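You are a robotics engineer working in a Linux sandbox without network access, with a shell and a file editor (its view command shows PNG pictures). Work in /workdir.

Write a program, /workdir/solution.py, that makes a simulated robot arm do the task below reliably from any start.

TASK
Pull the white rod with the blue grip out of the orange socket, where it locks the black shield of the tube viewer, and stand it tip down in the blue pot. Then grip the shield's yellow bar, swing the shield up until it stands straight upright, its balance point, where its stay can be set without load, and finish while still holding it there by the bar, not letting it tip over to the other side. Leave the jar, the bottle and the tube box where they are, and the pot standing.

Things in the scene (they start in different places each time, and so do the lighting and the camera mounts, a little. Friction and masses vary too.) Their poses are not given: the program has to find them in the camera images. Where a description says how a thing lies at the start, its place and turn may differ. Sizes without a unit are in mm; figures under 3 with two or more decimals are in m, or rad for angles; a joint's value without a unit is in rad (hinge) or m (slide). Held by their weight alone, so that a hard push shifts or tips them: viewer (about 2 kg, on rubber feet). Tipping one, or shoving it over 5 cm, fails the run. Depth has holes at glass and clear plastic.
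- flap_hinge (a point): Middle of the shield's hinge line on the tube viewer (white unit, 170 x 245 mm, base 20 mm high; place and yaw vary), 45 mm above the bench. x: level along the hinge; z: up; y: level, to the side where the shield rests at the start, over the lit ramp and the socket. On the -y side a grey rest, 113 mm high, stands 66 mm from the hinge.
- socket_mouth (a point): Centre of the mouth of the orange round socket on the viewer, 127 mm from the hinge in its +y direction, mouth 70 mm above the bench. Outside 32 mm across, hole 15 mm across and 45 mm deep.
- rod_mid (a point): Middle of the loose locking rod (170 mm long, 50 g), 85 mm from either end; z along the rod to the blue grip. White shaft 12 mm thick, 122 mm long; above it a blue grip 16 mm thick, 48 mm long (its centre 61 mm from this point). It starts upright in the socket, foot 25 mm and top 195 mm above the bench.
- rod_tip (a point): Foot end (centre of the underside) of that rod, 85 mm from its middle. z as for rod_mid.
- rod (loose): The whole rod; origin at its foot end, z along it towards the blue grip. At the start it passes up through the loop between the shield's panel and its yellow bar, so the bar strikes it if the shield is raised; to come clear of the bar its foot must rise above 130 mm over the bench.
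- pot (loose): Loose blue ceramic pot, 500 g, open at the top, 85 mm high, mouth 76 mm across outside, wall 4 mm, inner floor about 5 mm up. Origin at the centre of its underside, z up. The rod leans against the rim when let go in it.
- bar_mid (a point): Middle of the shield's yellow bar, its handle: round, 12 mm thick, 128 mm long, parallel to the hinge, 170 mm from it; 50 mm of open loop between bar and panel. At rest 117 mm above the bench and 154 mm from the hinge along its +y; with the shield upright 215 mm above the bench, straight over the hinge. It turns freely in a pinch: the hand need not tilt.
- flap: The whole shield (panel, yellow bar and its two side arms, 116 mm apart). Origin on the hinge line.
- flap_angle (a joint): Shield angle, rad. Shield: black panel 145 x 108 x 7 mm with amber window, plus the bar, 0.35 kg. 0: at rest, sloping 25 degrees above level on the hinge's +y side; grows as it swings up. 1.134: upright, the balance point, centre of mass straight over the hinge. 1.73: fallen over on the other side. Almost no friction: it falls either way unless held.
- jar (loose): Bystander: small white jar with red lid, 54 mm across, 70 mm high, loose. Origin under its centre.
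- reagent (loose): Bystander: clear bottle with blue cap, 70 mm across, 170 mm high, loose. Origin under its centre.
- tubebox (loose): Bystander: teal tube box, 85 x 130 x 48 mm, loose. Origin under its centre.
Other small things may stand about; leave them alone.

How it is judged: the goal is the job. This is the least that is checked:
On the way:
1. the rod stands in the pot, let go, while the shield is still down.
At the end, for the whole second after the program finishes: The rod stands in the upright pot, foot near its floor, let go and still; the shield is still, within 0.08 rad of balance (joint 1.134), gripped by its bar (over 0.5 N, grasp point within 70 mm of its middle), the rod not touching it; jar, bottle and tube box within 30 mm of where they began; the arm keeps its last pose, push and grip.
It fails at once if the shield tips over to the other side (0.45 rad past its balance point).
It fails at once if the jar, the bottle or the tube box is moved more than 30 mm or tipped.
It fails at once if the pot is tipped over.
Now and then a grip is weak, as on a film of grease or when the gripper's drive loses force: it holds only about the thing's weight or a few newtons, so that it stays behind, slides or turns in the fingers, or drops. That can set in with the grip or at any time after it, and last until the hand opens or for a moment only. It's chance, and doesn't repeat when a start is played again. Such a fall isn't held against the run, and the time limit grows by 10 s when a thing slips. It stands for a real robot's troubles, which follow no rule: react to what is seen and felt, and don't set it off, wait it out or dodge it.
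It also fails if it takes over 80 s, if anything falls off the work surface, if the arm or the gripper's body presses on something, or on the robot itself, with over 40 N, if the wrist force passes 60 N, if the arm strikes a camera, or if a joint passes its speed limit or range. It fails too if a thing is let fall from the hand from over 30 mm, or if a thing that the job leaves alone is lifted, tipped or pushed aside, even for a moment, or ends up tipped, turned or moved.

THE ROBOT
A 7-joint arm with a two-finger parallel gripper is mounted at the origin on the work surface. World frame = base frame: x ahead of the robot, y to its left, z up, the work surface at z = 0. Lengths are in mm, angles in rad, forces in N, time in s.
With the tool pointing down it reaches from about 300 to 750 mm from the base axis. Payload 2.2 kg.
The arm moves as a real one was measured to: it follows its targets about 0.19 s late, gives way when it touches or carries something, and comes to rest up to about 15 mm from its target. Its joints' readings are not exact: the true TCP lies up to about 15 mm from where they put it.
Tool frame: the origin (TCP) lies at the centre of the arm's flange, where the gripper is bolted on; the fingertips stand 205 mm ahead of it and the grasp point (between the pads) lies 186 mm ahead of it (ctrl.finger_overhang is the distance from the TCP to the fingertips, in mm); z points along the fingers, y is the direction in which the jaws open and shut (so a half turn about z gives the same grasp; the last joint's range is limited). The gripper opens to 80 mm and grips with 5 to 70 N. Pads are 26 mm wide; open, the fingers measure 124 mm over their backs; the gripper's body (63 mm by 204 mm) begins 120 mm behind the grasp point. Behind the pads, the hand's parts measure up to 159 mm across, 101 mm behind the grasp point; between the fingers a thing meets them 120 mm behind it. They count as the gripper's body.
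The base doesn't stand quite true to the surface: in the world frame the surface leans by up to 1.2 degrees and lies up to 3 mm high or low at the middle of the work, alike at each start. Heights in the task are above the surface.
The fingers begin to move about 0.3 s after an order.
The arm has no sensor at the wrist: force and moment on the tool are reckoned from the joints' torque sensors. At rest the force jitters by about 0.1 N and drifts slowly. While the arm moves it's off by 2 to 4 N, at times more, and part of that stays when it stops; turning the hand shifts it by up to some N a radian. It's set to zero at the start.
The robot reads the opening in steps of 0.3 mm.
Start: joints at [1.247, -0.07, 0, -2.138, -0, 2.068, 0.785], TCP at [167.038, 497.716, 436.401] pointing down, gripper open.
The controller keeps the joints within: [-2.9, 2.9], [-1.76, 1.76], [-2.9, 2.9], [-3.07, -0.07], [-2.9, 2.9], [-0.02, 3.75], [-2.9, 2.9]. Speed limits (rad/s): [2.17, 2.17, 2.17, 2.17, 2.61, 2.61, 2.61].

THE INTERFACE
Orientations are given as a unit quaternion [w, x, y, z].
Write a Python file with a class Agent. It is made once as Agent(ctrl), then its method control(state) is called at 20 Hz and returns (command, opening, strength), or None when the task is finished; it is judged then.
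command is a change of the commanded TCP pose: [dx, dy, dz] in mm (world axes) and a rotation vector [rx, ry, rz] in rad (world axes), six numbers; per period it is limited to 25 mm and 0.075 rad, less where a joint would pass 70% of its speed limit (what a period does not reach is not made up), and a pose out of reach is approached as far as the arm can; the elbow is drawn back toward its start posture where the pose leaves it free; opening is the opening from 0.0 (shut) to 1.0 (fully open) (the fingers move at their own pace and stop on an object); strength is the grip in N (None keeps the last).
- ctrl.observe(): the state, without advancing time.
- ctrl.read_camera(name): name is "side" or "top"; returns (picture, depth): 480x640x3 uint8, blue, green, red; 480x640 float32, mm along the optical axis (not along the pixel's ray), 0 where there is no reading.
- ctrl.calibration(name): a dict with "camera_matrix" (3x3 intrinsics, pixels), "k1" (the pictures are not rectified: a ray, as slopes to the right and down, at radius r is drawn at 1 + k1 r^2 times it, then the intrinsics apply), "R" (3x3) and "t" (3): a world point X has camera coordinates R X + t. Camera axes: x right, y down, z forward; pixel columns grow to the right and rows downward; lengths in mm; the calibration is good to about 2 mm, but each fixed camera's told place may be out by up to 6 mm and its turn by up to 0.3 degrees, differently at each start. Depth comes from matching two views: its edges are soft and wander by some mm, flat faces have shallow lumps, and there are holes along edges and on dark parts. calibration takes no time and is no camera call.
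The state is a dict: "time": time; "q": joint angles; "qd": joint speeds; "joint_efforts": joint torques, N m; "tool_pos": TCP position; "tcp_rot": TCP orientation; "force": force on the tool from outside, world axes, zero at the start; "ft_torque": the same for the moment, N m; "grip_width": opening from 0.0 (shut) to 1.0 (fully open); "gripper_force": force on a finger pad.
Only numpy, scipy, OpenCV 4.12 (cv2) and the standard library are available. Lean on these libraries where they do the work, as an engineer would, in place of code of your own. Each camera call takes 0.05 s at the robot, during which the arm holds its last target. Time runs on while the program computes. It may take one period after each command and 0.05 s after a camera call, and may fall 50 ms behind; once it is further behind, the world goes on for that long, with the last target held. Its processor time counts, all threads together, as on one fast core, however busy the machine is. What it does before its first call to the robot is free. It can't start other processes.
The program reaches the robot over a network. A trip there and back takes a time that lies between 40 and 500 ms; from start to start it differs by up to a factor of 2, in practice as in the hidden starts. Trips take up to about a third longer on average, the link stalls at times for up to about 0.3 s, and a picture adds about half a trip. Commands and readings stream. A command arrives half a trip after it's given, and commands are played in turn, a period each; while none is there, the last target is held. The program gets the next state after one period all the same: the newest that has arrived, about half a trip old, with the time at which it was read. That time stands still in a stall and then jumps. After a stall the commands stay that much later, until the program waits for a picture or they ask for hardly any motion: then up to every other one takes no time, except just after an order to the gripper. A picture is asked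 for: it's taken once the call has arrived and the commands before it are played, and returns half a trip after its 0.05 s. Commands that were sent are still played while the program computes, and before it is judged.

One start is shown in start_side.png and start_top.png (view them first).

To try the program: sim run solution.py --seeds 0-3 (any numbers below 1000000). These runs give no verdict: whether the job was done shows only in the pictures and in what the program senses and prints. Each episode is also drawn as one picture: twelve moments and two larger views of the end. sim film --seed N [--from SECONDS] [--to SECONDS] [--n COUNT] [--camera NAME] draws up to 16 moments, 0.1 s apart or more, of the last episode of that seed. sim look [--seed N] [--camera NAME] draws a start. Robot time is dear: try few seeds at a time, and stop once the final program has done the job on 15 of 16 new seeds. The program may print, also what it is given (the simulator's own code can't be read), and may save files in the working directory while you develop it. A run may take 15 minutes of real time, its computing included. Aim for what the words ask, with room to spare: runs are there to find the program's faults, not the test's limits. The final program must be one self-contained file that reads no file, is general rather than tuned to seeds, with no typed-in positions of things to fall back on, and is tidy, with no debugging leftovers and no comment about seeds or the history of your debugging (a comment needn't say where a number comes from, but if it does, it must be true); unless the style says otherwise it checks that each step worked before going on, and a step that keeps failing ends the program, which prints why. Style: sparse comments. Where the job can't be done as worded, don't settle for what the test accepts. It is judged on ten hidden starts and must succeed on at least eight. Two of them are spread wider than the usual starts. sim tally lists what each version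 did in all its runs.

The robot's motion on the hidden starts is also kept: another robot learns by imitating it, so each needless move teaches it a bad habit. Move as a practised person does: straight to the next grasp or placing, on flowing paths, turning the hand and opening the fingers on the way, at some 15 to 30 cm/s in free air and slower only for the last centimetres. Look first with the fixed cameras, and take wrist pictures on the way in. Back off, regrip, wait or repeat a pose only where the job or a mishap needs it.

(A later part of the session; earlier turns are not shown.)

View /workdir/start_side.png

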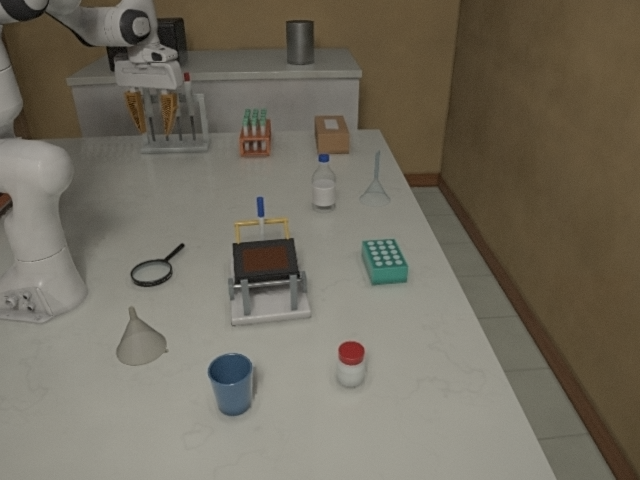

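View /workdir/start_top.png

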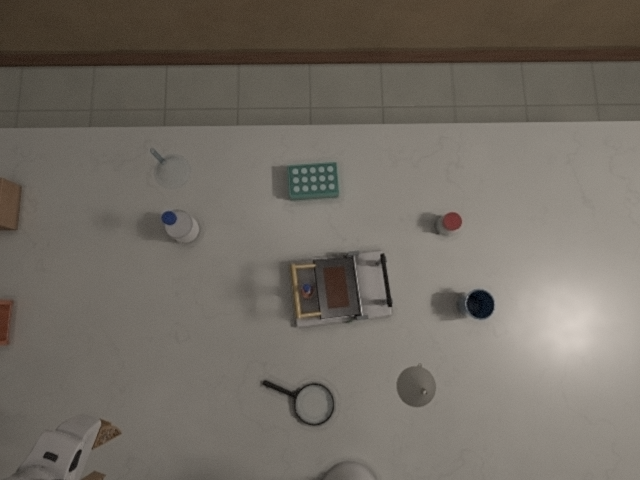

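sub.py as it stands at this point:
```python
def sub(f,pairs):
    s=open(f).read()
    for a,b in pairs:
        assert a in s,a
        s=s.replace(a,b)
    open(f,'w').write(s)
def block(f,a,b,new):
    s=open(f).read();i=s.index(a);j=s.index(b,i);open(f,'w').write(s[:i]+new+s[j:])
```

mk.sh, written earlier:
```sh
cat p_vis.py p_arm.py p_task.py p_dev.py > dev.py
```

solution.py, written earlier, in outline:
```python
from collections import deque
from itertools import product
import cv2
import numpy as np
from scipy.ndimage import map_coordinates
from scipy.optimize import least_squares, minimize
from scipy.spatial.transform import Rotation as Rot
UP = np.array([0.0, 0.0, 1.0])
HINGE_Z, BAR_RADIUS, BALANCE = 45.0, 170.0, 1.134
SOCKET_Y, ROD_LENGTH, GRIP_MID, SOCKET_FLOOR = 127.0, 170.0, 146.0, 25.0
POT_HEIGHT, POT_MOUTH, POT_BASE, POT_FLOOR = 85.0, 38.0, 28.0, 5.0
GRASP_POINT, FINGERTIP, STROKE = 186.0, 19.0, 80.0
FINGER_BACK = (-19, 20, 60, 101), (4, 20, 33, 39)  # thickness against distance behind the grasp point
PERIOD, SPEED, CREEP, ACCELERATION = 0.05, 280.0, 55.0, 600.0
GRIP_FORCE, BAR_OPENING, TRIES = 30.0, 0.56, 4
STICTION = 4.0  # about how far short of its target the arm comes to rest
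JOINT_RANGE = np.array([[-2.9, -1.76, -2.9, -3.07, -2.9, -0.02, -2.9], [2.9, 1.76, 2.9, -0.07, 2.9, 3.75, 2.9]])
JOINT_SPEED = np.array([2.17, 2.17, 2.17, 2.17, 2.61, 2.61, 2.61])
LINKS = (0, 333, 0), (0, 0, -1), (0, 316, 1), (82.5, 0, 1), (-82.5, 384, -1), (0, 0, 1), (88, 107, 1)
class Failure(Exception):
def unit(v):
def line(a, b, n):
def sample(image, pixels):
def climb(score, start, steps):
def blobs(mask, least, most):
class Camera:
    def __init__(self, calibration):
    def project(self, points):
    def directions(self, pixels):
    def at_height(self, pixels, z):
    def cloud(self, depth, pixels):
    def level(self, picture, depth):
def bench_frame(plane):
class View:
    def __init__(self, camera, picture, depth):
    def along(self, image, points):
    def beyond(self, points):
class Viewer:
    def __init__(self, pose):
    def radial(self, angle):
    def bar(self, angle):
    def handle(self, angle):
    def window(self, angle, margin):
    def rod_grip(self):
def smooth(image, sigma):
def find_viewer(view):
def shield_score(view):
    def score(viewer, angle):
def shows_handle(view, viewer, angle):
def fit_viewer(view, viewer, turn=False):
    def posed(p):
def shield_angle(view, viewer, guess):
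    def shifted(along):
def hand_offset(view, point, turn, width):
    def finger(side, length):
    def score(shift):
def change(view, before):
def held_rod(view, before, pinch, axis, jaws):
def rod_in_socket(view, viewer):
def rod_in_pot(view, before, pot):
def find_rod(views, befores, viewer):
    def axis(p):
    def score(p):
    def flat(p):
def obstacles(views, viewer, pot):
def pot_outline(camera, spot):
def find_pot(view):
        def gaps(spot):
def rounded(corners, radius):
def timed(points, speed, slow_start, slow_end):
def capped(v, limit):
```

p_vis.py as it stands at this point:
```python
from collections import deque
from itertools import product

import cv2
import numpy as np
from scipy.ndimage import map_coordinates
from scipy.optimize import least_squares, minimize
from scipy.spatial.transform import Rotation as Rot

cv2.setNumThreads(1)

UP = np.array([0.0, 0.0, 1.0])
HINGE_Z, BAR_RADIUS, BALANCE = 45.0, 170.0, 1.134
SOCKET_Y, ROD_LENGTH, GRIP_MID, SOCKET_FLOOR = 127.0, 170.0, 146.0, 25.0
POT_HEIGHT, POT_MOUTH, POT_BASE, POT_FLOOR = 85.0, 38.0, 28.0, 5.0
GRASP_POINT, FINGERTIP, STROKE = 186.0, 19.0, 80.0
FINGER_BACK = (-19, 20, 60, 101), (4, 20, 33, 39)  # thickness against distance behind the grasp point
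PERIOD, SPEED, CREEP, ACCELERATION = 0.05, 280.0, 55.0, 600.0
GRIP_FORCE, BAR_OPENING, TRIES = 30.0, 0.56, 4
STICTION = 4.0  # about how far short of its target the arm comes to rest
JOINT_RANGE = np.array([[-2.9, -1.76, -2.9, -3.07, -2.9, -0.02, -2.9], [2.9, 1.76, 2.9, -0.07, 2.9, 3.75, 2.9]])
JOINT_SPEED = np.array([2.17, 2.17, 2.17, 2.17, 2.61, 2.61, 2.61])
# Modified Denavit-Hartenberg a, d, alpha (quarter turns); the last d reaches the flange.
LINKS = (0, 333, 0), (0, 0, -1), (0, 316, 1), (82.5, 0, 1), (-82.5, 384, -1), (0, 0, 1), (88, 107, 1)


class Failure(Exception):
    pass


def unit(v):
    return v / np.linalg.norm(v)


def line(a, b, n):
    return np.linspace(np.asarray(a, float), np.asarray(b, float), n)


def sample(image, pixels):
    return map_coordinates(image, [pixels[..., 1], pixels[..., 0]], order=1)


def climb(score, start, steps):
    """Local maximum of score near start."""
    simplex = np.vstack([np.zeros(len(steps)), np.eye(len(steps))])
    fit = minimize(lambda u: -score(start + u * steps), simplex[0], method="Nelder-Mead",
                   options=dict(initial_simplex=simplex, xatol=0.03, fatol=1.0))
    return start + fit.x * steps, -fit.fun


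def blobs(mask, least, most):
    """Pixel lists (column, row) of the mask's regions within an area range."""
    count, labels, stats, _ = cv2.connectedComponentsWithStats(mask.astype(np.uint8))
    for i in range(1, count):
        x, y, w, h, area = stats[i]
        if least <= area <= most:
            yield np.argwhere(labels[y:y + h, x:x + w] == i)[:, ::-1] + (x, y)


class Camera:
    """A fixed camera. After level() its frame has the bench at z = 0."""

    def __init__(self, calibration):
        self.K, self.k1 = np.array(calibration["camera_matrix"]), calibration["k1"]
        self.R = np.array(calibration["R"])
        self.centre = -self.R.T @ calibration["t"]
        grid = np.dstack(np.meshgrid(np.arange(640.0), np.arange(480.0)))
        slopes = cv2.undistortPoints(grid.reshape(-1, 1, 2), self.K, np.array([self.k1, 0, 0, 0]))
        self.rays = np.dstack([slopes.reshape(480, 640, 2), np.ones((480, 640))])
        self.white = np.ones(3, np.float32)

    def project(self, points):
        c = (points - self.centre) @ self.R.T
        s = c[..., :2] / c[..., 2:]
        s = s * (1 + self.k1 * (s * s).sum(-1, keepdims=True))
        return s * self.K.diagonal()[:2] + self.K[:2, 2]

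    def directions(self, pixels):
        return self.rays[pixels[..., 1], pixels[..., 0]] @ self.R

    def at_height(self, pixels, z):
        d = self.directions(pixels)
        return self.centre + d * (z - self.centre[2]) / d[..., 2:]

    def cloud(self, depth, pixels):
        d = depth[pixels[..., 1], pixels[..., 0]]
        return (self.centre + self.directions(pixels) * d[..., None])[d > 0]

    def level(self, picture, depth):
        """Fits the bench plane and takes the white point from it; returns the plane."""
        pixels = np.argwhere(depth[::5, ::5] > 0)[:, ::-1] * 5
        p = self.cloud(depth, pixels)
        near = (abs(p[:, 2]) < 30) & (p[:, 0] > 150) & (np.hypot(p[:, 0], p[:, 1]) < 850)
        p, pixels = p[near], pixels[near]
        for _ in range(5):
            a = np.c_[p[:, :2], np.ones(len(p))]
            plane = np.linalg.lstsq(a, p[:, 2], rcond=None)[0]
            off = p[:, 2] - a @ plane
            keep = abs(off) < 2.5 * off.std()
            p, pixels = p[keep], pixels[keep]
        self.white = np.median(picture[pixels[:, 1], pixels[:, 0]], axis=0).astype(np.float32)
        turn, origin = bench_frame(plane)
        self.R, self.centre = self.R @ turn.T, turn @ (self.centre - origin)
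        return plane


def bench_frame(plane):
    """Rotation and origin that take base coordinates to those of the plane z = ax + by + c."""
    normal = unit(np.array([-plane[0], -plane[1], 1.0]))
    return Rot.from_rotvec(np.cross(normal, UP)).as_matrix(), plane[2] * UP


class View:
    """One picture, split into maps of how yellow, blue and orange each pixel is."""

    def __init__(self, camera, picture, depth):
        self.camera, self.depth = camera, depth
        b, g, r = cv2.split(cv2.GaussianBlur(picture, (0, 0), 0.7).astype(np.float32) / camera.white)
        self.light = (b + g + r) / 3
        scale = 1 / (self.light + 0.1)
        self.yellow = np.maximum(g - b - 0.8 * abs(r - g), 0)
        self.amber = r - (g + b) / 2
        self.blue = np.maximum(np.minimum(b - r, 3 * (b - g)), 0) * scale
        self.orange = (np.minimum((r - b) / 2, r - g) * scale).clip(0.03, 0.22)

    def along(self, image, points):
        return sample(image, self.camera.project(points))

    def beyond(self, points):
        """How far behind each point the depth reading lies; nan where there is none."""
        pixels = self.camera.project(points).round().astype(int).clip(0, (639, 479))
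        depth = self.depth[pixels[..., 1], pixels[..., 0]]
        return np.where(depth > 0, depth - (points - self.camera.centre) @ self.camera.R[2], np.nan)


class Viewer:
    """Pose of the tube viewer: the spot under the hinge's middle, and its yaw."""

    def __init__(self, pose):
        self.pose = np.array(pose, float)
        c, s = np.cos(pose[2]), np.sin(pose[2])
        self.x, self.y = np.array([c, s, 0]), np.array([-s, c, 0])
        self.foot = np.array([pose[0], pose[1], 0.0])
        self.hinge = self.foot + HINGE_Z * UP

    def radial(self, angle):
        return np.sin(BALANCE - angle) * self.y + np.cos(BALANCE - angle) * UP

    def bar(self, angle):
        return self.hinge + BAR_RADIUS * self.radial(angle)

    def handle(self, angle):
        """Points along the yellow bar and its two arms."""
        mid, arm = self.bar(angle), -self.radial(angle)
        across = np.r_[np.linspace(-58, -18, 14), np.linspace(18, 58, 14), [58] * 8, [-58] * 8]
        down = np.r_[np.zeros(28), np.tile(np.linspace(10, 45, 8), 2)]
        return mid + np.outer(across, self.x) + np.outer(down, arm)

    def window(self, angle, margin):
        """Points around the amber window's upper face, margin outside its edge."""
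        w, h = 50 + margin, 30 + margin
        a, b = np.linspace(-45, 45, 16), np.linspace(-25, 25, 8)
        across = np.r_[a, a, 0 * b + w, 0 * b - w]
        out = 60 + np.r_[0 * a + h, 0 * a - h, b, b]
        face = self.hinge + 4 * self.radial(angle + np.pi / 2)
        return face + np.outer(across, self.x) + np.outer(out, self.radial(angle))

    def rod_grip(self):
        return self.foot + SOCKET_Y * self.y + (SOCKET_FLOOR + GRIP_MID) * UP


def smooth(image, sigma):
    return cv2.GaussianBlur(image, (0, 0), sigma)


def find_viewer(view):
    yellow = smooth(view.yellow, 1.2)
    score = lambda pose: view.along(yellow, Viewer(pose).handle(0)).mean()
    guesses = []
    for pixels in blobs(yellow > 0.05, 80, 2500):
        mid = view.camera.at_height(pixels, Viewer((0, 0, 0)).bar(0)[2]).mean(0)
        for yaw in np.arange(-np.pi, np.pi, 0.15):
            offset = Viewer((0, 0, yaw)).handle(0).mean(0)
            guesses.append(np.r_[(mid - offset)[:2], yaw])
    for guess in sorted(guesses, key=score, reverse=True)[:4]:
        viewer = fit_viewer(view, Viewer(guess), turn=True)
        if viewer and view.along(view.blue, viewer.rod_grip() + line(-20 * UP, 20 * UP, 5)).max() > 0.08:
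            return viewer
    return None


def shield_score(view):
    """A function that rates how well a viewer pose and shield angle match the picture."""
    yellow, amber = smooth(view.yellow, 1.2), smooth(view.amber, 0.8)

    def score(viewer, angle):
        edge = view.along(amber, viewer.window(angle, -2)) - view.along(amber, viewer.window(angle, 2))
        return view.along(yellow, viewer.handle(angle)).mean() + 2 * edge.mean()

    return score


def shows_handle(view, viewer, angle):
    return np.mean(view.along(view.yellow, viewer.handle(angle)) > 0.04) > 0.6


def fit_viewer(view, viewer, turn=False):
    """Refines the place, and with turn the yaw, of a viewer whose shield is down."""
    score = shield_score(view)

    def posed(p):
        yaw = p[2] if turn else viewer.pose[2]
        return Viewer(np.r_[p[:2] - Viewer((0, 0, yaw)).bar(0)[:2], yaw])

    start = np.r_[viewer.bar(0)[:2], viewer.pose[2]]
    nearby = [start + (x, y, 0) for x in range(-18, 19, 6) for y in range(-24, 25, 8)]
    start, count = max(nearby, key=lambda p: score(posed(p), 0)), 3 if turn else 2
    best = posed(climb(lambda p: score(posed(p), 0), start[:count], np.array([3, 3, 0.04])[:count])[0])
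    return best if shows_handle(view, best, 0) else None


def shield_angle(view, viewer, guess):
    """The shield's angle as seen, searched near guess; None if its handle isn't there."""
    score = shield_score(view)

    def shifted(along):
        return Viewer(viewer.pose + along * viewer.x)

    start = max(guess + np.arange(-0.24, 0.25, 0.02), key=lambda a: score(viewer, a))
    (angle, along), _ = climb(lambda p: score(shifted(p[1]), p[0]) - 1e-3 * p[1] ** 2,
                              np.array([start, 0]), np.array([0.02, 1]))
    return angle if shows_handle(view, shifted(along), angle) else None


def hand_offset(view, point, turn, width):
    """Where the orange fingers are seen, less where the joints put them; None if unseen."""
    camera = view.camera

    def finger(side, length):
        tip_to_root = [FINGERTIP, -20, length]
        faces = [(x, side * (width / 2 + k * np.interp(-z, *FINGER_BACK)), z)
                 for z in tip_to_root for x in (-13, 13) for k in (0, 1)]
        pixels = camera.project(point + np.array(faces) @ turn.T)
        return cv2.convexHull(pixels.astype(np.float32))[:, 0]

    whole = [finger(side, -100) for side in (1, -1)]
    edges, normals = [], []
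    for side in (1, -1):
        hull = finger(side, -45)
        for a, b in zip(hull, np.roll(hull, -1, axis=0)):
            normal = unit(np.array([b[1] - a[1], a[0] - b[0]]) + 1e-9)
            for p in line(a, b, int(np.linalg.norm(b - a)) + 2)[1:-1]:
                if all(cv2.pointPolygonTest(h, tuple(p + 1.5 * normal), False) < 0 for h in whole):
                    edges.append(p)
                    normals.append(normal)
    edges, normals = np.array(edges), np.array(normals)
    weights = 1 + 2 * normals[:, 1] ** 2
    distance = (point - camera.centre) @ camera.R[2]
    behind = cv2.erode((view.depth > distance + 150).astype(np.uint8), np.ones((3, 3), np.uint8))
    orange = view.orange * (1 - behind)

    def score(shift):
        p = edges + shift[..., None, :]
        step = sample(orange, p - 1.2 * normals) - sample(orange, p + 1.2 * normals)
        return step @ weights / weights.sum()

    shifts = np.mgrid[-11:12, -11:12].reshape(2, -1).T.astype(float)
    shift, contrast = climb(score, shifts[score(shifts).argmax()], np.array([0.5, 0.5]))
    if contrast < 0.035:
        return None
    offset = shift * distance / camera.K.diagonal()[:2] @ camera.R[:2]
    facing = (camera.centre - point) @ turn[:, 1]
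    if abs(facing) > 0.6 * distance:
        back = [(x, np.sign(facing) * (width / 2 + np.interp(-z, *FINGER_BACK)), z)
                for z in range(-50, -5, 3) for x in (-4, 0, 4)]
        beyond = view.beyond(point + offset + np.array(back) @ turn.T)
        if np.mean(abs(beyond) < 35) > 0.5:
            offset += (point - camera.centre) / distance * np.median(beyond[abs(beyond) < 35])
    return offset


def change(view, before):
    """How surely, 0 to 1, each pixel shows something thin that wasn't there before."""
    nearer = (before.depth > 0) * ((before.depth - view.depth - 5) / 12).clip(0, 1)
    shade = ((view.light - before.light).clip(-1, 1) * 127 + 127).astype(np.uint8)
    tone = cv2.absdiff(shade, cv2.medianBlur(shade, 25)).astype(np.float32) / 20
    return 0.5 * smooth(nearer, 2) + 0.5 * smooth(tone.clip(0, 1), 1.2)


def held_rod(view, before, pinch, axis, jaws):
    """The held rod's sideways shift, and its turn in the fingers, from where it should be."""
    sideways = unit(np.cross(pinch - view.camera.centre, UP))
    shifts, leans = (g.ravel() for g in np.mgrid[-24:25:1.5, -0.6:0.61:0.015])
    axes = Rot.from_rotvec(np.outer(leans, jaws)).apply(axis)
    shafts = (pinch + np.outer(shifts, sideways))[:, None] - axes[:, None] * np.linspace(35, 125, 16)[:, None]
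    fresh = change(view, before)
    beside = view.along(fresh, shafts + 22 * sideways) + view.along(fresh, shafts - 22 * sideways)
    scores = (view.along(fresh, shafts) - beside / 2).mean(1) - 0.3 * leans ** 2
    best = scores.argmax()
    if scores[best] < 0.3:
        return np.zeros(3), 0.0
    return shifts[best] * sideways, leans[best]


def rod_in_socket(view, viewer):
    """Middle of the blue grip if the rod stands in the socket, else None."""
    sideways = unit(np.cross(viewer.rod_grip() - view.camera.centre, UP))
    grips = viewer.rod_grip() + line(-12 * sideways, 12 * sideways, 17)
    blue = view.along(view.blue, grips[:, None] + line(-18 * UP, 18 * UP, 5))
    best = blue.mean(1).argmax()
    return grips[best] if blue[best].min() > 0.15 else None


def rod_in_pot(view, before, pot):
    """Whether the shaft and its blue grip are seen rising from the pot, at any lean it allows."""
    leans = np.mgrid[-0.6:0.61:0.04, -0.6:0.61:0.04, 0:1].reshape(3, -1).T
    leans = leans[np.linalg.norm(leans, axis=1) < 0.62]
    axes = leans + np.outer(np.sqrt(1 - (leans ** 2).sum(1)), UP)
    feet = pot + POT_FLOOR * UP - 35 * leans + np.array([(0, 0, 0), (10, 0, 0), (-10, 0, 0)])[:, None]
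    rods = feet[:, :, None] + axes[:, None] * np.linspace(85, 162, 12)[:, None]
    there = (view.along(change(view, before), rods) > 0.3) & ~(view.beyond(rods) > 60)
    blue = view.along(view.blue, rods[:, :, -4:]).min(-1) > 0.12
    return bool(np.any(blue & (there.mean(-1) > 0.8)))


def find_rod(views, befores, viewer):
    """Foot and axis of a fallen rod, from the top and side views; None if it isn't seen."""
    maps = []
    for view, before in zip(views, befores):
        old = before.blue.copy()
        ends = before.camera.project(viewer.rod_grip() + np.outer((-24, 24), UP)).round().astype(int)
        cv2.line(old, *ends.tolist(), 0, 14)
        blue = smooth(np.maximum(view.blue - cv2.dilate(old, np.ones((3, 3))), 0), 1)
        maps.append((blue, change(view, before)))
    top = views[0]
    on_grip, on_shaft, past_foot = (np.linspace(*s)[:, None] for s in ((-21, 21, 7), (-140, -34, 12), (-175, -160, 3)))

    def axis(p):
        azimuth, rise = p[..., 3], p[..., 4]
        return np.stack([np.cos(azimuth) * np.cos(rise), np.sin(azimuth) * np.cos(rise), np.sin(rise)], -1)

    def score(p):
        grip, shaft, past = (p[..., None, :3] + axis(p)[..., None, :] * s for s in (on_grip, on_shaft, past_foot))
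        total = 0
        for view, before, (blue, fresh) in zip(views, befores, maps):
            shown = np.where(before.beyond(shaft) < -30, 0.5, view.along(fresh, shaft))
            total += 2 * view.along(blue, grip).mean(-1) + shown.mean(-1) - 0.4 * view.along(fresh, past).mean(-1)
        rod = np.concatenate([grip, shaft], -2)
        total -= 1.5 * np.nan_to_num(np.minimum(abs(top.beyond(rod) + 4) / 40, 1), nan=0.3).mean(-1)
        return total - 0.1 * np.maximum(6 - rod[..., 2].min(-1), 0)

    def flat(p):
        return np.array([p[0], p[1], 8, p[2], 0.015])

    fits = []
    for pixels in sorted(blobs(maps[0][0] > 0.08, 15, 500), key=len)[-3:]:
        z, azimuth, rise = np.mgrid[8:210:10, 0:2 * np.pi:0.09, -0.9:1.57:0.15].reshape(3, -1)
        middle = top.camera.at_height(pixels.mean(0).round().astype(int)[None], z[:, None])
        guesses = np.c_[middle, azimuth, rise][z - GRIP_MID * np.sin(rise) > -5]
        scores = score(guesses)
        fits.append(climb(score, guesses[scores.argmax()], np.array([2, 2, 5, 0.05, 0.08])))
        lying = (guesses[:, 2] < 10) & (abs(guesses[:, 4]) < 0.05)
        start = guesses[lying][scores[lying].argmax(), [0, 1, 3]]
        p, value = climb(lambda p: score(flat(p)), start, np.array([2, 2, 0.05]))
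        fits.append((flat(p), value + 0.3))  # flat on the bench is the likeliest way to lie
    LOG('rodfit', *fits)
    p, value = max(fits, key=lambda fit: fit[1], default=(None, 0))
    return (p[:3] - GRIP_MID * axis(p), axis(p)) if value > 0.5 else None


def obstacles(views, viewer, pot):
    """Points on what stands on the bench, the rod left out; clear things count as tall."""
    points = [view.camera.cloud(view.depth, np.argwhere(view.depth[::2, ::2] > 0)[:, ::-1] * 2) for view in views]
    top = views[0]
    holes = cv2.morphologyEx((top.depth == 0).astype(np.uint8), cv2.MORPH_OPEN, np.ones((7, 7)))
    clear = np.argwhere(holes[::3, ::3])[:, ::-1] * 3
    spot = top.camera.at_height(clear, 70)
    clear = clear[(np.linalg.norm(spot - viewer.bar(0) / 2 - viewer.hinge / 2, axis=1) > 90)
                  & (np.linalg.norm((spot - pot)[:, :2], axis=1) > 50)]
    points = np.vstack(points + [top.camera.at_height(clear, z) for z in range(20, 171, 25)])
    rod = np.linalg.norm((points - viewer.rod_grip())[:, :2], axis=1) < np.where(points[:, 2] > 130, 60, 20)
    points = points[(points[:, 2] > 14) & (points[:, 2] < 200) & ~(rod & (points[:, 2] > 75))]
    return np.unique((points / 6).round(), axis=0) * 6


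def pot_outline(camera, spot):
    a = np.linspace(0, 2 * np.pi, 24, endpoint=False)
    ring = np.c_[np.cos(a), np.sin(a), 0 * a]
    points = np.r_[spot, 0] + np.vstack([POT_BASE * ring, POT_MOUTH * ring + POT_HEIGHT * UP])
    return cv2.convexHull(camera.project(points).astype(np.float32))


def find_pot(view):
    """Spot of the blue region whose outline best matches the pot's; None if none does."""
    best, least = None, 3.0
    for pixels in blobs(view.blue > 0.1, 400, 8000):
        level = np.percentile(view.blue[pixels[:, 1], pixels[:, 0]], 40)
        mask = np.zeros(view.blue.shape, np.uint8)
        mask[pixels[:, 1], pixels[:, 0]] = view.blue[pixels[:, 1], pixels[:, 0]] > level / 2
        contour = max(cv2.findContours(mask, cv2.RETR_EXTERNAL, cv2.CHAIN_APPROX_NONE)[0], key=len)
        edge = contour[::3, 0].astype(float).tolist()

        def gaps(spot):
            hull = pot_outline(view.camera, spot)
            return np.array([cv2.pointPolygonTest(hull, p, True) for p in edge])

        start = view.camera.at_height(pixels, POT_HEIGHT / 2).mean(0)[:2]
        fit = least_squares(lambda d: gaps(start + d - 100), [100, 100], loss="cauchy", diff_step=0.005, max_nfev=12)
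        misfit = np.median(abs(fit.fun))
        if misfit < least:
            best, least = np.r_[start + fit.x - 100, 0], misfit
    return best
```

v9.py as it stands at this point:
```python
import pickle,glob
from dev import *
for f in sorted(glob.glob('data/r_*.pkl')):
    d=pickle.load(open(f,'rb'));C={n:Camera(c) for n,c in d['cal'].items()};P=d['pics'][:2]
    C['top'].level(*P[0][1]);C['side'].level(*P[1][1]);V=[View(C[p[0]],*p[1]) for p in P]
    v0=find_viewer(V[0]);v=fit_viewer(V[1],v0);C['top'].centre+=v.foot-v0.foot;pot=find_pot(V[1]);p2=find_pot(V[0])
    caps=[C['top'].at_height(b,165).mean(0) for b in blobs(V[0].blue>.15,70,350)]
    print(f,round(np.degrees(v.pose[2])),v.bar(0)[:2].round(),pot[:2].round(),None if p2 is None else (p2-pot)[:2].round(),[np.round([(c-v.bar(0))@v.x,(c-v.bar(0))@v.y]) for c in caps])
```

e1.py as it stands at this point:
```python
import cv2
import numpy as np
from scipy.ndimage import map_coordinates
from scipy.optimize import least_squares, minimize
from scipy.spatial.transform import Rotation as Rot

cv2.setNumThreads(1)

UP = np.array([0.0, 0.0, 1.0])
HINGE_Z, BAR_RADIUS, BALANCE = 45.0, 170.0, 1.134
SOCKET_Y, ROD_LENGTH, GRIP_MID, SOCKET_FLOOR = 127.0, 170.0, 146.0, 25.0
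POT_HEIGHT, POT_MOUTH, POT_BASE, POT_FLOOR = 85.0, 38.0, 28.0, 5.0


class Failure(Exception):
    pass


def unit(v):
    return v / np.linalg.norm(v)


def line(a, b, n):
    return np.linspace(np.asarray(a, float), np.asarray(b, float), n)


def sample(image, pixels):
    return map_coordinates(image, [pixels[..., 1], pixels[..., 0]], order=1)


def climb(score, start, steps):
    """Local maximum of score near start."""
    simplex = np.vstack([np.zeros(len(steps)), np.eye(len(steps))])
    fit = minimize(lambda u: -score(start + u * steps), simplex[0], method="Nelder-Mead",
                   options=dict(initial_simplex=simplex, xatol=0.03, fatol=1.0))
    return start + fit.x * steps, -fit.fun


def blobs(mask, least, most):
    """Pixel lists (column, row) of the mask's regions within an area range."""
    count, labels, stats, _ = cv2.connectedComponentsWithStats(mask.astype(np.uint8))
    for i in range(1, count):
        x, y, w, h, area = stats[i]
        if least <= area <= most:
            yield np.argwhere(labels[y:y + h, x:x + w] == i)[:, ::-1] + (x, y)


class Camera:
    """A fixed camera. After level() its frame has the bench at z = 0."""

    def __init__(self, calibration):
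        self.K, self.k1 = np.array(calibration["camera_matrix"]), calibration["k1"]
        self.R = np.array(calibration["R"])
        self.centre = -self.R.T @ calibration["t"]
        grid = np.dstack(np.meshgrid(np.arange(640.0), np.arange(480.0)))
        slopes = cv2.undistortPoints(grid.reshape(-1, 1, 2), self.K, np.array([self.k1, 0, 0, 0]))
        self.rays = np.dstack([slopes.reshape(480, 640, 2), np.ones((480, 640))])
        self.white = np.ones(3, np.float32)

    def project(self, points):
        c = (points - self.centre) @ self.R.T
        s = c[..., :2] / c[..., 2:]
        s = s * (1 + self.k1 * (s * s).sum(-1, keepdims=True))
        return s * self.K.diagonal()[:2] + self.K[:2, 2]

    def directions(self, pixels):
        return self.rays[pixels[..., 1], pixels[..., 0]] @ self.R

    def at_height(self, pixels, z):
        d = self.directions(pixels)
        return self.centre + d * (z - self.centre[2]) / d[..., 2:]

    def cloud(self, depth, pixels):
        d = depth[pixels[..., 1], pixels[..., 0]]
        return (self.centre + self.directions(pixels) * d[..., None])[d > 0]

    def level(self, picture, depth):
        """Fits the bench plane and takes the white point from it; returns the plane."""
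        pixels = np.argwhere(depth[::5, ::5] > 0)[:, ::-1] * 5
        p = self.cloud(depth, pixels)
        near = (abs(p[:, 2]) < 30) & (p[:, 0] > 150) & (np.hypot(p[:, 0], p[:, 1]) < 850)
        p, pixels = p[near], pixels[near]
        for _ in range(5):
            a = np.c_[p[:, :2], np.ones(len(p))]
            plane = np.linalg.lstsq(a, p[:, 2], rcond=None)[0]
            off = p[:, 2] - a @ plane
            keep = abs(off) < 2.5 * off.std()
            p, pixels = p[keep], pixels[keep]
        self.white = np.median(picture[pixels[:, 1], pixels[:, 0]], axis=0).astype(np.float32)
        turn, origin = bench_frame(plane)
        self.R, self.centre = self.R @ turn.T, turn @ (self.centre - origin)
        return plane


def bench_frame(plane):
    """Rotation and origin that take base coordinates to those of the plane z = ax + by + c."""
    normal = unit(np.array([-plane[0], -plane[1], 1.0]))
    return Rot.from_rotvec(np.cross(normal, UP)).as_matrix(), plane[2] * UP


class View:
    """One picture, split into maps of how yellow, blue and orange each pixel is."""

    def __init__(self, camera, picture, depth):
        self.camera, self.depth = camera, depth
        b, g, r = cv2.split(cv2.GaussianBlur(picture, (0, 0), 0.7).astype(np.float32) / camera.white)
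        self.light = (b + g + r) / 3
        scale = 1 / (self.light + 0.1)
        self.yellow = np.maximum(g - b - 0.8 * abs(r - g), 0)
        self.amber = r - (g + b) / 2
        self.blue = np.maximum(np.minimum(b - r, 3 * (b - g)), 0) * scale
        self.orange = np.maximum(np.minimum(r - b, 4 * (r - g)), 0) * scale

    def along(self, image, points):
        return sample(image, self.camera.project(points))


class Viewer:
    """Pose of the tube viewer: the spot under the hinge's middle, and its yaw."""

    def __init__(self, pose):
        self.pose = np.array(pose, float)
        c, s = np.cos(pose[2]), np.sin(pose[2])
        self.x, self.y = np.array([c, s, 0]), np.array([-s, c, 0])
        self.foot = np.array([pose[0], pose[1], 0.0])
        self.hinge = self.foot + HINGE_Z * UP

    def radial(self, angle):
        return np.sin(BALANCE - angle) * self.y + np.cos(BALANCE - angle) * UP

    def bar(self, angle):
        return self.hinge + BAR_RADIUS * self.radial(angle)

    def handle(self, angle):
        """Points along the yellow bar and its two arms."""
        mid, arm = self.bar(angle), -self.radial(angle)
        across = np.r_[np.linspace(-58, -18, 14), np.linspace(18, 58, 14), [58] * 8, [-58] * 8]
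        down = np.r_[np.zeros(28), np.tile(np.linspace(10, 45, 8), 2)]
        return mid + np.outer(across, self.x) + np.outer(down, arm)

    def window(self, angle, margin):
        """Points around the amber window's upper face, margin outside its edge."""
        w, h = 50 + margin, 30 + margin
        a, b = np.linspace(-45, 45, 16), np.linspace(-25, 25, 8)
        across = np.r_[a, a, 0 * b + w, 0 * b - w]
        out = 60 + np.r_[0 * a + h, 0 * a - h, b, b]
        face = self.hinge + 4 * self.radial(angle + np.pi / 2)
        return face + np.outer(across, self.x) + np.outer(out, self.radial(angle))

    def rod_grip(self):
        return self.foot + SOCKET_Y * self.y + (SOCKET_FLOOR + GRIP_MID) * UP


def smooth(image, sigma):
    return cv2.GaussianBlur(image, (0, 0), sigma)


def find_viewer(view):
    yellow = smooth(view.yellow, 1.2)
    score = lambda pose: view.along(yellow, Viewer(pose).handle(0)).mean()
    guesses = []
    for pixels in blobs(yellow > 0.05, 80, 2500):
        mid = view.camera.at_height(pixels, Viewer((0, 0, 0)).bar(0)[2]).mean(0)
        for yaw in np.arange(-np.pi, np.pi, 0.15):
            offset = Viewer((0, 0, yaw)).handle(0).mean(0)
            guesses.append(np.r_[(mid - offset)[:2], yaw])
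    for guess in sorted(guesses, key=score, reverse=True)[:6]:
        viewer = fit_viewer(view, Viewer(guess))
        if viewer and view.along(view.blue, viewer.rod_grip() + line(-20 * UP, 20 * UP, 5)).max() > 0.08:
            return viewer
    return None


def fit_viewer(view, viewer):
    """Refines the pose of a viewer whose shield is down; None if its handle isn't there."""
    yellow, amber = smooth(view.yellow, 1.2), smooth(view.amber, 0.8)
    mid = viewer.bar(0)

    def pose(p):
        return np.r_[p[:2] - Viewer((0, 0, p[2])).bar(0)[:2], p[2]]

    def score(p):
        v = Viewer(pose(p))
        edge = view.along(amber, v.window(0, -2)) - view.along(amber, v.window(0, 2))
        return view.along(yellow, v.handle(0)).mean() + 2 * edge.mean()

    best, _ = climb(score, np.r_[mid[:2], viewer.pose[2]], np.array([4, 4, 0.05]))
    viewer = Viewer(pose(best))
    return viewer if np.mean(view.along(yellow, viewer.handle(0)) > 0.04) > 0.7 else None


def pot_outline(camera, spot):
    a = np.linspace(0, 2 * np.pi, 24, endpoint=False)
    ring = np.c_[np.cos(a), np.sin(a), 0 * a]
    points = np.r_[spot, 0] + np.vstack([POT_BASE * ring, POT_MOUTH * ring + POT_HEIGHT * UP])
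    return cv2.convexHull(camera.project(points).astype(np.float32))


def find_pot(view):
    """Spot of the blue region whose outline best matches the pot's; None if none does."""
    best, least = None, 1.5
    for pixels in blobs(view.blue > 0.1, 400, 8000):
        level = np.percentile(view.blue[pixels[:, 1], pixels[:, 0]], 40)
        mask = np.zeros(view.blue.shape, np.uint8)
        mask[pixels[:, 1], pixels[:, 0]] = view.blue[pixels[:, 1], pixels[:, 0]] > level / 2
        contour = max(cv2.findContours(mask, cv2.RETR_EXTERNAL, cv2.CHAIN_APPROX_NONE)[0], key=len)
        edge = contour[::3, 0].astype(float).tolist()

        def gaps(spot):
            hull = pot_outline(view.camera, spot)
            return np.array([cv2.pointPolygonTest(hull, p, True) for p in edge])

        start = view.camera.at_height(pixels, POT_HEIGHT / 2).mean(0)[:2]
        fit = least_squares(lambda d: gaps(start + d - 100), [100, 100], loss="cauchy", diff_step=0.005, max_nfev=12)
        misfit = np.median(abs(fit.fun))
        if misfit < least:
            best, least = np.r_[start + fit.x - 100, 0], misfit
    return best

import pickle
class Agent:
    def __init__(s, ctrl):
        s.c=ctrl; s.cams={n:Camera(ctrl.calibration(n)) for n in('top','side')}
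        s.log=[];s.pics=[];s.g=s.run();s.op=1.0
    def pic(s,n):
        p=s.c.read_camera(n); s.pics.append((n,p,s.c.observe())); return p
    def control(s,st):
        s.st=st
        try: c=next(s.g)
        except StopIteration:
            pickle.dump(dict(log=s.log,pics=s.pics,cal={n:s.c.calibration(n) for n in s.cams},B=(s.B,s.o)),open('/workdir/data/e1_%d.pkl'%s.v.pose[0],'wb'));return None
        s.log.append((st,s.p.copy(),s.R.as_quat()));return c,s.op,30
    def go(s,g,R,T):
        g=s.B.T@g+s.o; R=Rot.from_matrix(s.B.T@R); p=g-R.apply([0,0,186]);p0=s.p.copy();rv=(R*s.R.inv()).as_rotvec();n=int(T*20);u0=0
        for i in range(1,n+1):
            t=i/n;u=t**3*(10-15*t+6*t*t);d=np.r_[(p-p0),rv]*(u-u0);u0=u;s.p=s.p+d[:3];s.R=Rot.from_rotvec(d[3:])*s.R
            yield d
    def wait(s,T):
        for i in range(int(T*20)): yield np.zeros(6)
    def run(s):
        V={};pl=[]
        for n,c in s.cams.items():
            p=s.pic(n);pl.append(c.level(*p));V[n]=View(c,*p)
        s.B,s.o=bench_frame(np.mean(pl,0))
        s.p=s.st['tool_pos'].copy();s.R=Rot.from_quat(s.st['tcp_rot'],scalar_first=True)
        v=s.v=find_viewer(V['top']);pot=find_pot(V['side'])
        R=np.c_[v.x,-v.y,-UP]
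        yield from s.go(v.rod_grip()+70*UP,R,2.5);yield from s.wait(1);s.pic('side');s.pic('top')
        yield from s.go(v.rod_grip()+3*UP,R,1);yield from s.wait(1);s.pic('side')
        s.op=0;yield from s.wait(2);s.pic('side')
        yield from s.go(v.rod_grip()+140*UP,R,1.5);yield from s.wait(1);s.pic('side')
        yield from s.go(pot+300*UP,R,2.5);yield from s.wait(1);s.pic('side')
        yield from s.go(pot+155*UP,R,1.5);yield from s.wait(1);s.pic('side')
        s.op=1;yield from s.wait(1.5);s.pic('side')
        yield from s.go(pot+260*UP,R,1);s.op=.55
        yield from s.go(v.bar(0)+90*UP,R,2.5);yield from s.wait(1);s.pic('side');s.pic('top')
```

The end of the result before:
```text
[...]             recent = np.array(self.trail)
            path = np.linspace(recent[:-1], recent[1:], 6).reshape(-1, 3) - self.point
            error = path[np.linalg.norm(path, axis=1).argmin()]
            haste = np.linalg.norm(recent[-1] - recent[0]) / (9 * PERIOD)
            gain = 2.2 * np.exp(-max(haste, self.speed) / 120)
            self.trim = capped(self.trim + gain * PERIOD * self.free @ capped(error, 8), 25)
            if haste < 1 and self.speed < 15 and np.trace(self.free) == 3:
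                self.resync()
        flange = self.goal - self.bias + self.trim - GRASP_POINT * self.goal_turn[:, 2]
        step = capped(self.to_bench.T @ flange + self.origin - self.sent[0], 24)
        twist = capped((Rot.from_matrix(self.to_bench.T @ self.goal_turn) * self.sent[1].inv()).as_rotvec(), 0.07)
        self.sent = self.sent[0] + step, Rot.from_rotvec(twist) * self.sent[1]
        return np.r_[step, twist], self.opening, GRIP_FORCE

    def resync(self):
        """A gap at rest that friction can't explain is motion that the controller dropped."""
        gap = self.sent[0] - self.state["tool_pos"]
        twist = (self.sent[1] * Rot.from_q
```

```bash
cd /workdir; python3 - <<'E'
from sub import *
sub('p_vis.py',[("SOCKET_Y, ROD_LENGTH, GRIP_MID, SOCKET_FLOOR = 127.0, 170.0, 146.0, 25.0","SOCKET_Y, SOCKET_FLOOR, GRIP_MID = 127.0, 25.0, 146.0"),
("least_squares, minimize","minimize"),
('''    score = lambda pose: view.along(yellow, Viewer(pose).handle(0)).mean()
    guesses = []
    for pixels in blobs(yellow > 0.05, 80, 2500):
''','''
    def score(pose):
        return view.along(yellow, Viewer(pose).handle(0)).mean()

    guesses = []
    for pixels in blobs(cv2.dilate((yellow > 0.04).astype(np.uint8), np.ones((11, 11))), 400, 6000):
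'''),
('''        fit = least_squares(lambda d: gaps(start + d - 100), [100, 100], loss="cauchy", diff_step=0.005, max_nfev=12)
        misfit = np.median(abs(fit.fun))
        if misfit < least:
            best, least = np.r_[start + fit.x - 100, 0], misfit
''','''        spot, _ = climb(lambda s: -np.log1p(gaps(s) ** 2).mean(), start, np.array([5, 5]))
        misfit = np.median(abs(gaps(spot)))
        if misfit < least:
            best, least = np.r_[spot, 0], misfit
''')])
E
sh mk.sh; cat > v10.py <<'E'
import pickle,glob
from solution import *
def per(d,f):
    C={n:Camera(c) for n,c in d['cal'].items()};P=[(p[0],(f(p[1][0],p[0],C),p[1][1])) for p in d['pics'][:2]]
    C['top'].level(*P[0][1]);C['side'].level(*P[1][1]);V=[View(C[p[0]],*p[1]) for p in P]
    v0=find_viewer(V[0]);v=v0 and fit_viewer(V[1],v0);return v0,v,find_pot(V[1]),find_pot(V[0])
np.set_printoptions(precision=1,suppress=True)
for f in sorted(glob.glob('data/r_*.pkl')):
    d=pickle.load(open(f,'rb'));a=per(d,lambda i,n,C:i);out=[]
    def wash(i,n,C): g=i.mean(2,keepdims=True);return ((g+.6*(i-g))*.7).astype('u1')
    def cut(i,n,C):
        i=i.copy();c=Camera(d['cal'][n]);c.level(*d['pics'][n=='side'][1])
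        if n=='top': cv2.circle(i,tuple(c.project(a[0].bar(0)).round().astype(int).tolist()),5,(130,70,50),-1)
        return i
    for fn in(wash,cut):
        b=per(d,fn);out.append('FAIL' if b[1] is None or b[2] is None else (b[1].pose-a[1].pose)*[1,1,57]);out.append(b[2] is not None and round(np.linalg.norm(b[2]-a[2]),1))
    print(f,a[2][:2],None if a[3] is None else (a[3]-a[2])[:2],*out)
E
python3 v10.py
```

```text
data/r_433_29.pkl [ 508.1 -315.8] [  6.8 -15.4] [-0.3  0.  -0.2] 0.4 [0. 0. 0.] 0.0
data/r_453_125.pkl [ 627.2 -228.6] [ 8.7 -7.5] [-0.4  0.1 -0.3] 0.4 [-0.  0. -0.] 0.0
data/r_469_17.pkl [ 595.3 -270.6] [ -0.7 -11.7] [-0.4 -0.2  0. ] 1.9 [-0.   0.1 -0.1] 0.0
data/r_469_70.pkl [ 469.8 -224.8] [ 5.7 -9.4] [ 0.4 -0.3  0.3] 5.2 FAIL 0.0
data/r_469_71.pkl [ 464.9 -225.6] [ 9.  -6.4] [0.3 0.4 0.1] 5.0 FAIL 0.0
data/r_480_152.pkl [ 410.1 -260.8] [  4.2 -11.6] [-0.3  0.5 -0.2] 1.2 [-0. -0.  0.] 0.0
data/r_491_-74.pkl [ 351.8 -338.7] [-2.9 -4.7] [ 0.1  0.  -0.3] 1.5 [ 0. -0.  0.] 0.0
data/r_491_-75.pkl [ 352.3 -338.3] [-3.4 -6. ] [-0.  -0.6 -0. ] 1.8 [ 0.  -0.1  0. ] 0.0
data/r_495_184.pkl [ 564.6 -320.2] [  6.3 -14. ] [-0.1 -0.1 -0.2] 0.4 [ 0.1 -0.   0. ] 0.0
data/r_497_-71.pkl [ 401.2 -249.5] [-6.3 -9.7] [-1.   0.2 -0.5] 3.7 [0.1 0.  0. ] 0.0
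data/r_499_-31.pkl [ 492.9 -286.5] [  3.2 -10.8] [-0.5 -0.3 -0.2] 8.6 [-0.  0. -0.] 0.0
data/r_517_24.pkl [ 544.9 -232. ] [ 5.9 -0. ] [-0.5  0.4 -0.5] 1.2 [-0.2  0.1 -0.1] 0.0
data/r_517_53.pkl [ 414.8 -218.7] [-0.7  3.2] [-0.3  0.3 -0.2] 3.6 [ 0.1 -0.1  0.1] 0.0
data/r_530_63.pkl [ 507.2 -127. ] [9.2 3.1] [-0.1  0.1 -0.2] 0.5 [0.1 0.  0. ] 0.0
data/r_534_23.pkl [ 545.1 -263.7] [-0.8 -0.4] [-0.1 -0.5 -0. ] 2.1 [-0. -0. -0.] 0.0
data/r_536_137.pkl [ 419.8 -254.9] [-3.4 11.2] [-0.5 -0.5 -0.2] 0.9 [-0.1 -0.  -0. ] 0.0
data/r_543_94.pkl [ 593.2 -254.7] [  6.8 -21.7] [-0.4 -0.2 -0.2] 2.3 FAIL 0.0
data/r_546_112.pkl [ 551.2 -276. ] None [0.1 0.  0. ] 3.0 [ 0. -0. -0.] 0.0
data/r_551_-3.pkl [ 567.1 -280.7] [ 2.4 -9. ] [-0.2  0.3 -0. ] 6.0 [-0.1 -0.  -0. ] 0.0
data/r_563_48.pkl [ 499.  -336.1] [  0.3 -16.2] [-0.4 -0.1 -0. ] 1.5 [0.2 0.  0.1] 0.0
data/r_574_15.pkl [ 628.1 -194.3] [13.6 -6.9] [ 0.1  0.3 -0.1] 0.6 [0.1 0.  0. ] 0.0
data/r_576_165.pkl [ 417.2 -320.1] [  5.9 -18.9] [ 0.2 -0.1  0.1] 0.6 [-0.2  0.1 -0.1] 0.0
data/r_579_155.pkl [ 505.7 -341. ] [5.8 5.8] [-0.2  0.3 -0.1] 0.3 FAIL 0.0
data/r_598_-19.pkl [ 601.5 -305.2] [ 5.9 -9.1] [-0.1 -0.2 -0. ] 0.6 [ 0.1 -0.1  0.1] 0.0
data/r_603_96.pkl [ 547.4 -132.1] [-2.9 -2.1] [-0.2 -0.6 -0.3] 4.5 [0.1 0.1 0.1] 0.0
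data/r_605_75.pkl [ 560.4 -360.2] [ 4.5 -5.9] [0.4 0.  0.2] 0.4 [0.2 0.  0.1] 0.0
data/r_612_167.pkl [ 432.  -156.7] [1. 7.] [0.5 0.  0.5] 5.5 FAIL 0.0
data/r_625_-1.pkl [ 634.9 -266.3] [15.5 -3.8] [ 0.2 -0.3  0.1] 0.5 [-0.5  0.1 -0.3] 0.0
data/r_679_112.pkl [ 536.  -157.4] [-4.2 10.6] [ 0.1 -0.5 -0.2] 0.4 [ 0.  -0.1  0. ] 0.0
```

```bash
cd /workdir; python3 - <<'E'
from sub import *
sub('p_vis.py',[("np.log1p(gaps(s) ** 2)","np.log1p((gaps(s) / 3) ** 2)"),
('''    yellow = smooth(view.yellow, 1.2)

    def score(pose):
        return view.along(yellow, Viewer(pose).handle(0)).mean()
''','''    yellow, amber = smooth(view.yellow, 2.5), smooth(view.amber, 2.5)

    def score(pose):
        viewer = Viewer(pose)
        return view.along(yellow, viewer.handle(0)).mean() + view.along(amber, viewer.window(0, -15)).mean() / 2
'''),("cv2.dilate((yellow > 0.04).astype(np.uint8), np.ones((11, 11))), 400, 6000)","cv2.dilate((smooth(view.yellow, 1) > 0.04).astype(np.uint8), np.ones((15, 15))), 500, 7000)"),("reverse=True)[:4]","reverse=True)[:6]")])
E
sh mk.sh; python3 v10.py
```

```text
data/r_433_29.pkl [ 509.8 -314.9] [-0.4  5.5] [-0.  -0.1 -0. ] 0.4 [ 0. -0.  0.] 0.0
data/r_453_125.pkl [ 625.6 -228.1] [2.6 2. ] [-0.4  0.  -0.3] 0.2 [-0.1 -0.1 -0. ] 0.0
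data/r_469_17.pkl [ 593.6 -269.4] [-7.  -0.1] [-0.4 -0.2  0. ] 0.6 [-0.   0.1 -0. ] 0.0
data/r_469_70.pkl [ 467.5 -224.6] [4.5 4. ] [ 0.4 -0.3  0.3] 0.1 [-0.1 -0.  -0. ] 0.0
data/r_469_71.pkl [ 467.4 -224.7] [4.6 4. ] [0.2 0.4 0. ] 0.2 [-0.  0. -0.] 0.0
data/r_480_152.pkl [ 410.1 -260.5] [ 2.7 -1.9] [-0.2  0.4 -0.2] 0.2 [0. 0. 0.] 0.0
data/r_491_-74.pkl [ 352.7 -337.1] [-1.8  6.9] [ 0.  -0.1 -0.3] 0.1 [ 0.1 -0.1  0. ] 0.0
data/r_491_-75.pkl [ 352.9 -337. ] [-1.6  7. ] [-0.1 -0.5 -0. ] 0.6 [ 0.  -0.1  0. ] 0.0
data/r_495_184.pkl [ 562.7 -318.5] [1.1 1.8] [ 0.1 -0.1 -0.1] 0.2 [-0.  0.  0.] 0.0
data/r_497_-71.pkl [ 402.1 -249.1] [-6.5  1.3] [-1.2  0.1 -0.6] 0.6 [0.1 0.  0. ] 0.0
data/r_499_-31.pkl [ 494.8 -285.8] [ 0.3 -4.2] [-0.6 -0.3 -0.2] 3.3 [-0.1 -0.  -0. ] 0.0
data/r_517_24.pkl [ 543.4 -231.4] [4.3 8.3] [-0.4  0.5 -0.5] 0.6 [-0.2  0.2 -0.1] 0.0
data/r_517_53.pkl [ 413.  -218.4] [3.  0.3] [-0.3  0.3 -0.2] 0.5 [ 0.  -0.1  0. ] 0.0
data/r_530_63.pkl [ 506.1 -126.6] [11.7  0.2] [-0.2  0.1 -0.2] 0.4 [0. 0. 0.] 0.0
data/r_534_23.pkl [ 545.3 -263.1] [-6.9 13.2] [ 0.  -0.3  0.1] 0.5 [-0.  0.  0.] 0.0
data/r_536_137.pkl [ 421.7 -253.4] [-4.8  6.7] [-0.6 -0.4 -0.2] 0.4 [-0.1 -0.1 -0. ] 0.0
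data/r_543_94.pkl [ 594.7 -254.3] [-3.8 -4.8] [-0.4 -0.1 -0.2] 0.1 [-0.1  0.  -0.1] 0.0
data/r_546_112.pkl [ 552.8 -275.5] None [-0.  -0.1 -0. ] 0.1 [-0.  -0.1 -0.1] 0.0
data/r_551_-3.pkl [ 569.9 -278. ] [-4.5  2.4] [0.2 0.3 0.1] 0.1 [-0.1  0.  -0.1] 0.0
data/r_563_48.pkl [ 498.1 -335.2] [-2.6 -4.4] [-0.4 -0.1 -0.1] 0.4 [0.1 0.  0.1] 0.0
data/r_574_15.pkl [ 630.  -193.5] [ 5.  -0.2] [-0.   0.3 -0.1] 0.5 [ 0.1 -0.2  0.1] 0.0
data/r_576_165.pkl [ 417.  -320.1] [6.1 1. ] [ 0.2 -0.1  0.1] 0.4 [-0.1  0.  -0.1] 0.0
data/r_579_155.pkl [ 503.9 -340. ] [8.5 2.6] [-0.1  0.3 -0.1] 0.2 [ 0. -0.  0.] 0.0
data/r_598_-19.pkl [ 600.3 -304.2] [-2.7  6.8] [ 0.1 -0.3  0.1] 0.1 [ 0.2 -0.1  0.1] 0.0
data/r_603_96.pkl [ 547.9 -132.9] [-1.  -3.2] [-0.2 -0.5 -0.2] 0.1 [0.1 0.2 0.1] 0.0
data/r_605_75.pkl [ 562.1 -359.7] [ 2.4 -6. ] [0.3 0.1 0.1] 0.3 [ 0.2 -0.   0.1] 0.0
data/r_612_167.pkl [ 434.4 -155.8] [-1.9  2.6] [0.3 0.  0.4] 0.5 [-0.1  0.  -0.1] 0.0
data/r_625_-1.pkl [ 636.6 -265.8] [8. 5.] [ 0.7 -0.3  0.4] 0.1 [0.1 0.  0. ] 0.0
data/r_679_112.pkl [ 533.5 -156.5] [1.  7.2] [ 0.1 -0.3 -0.1] 0.7 [ 0.1 -0.   0. ] 0.0
```

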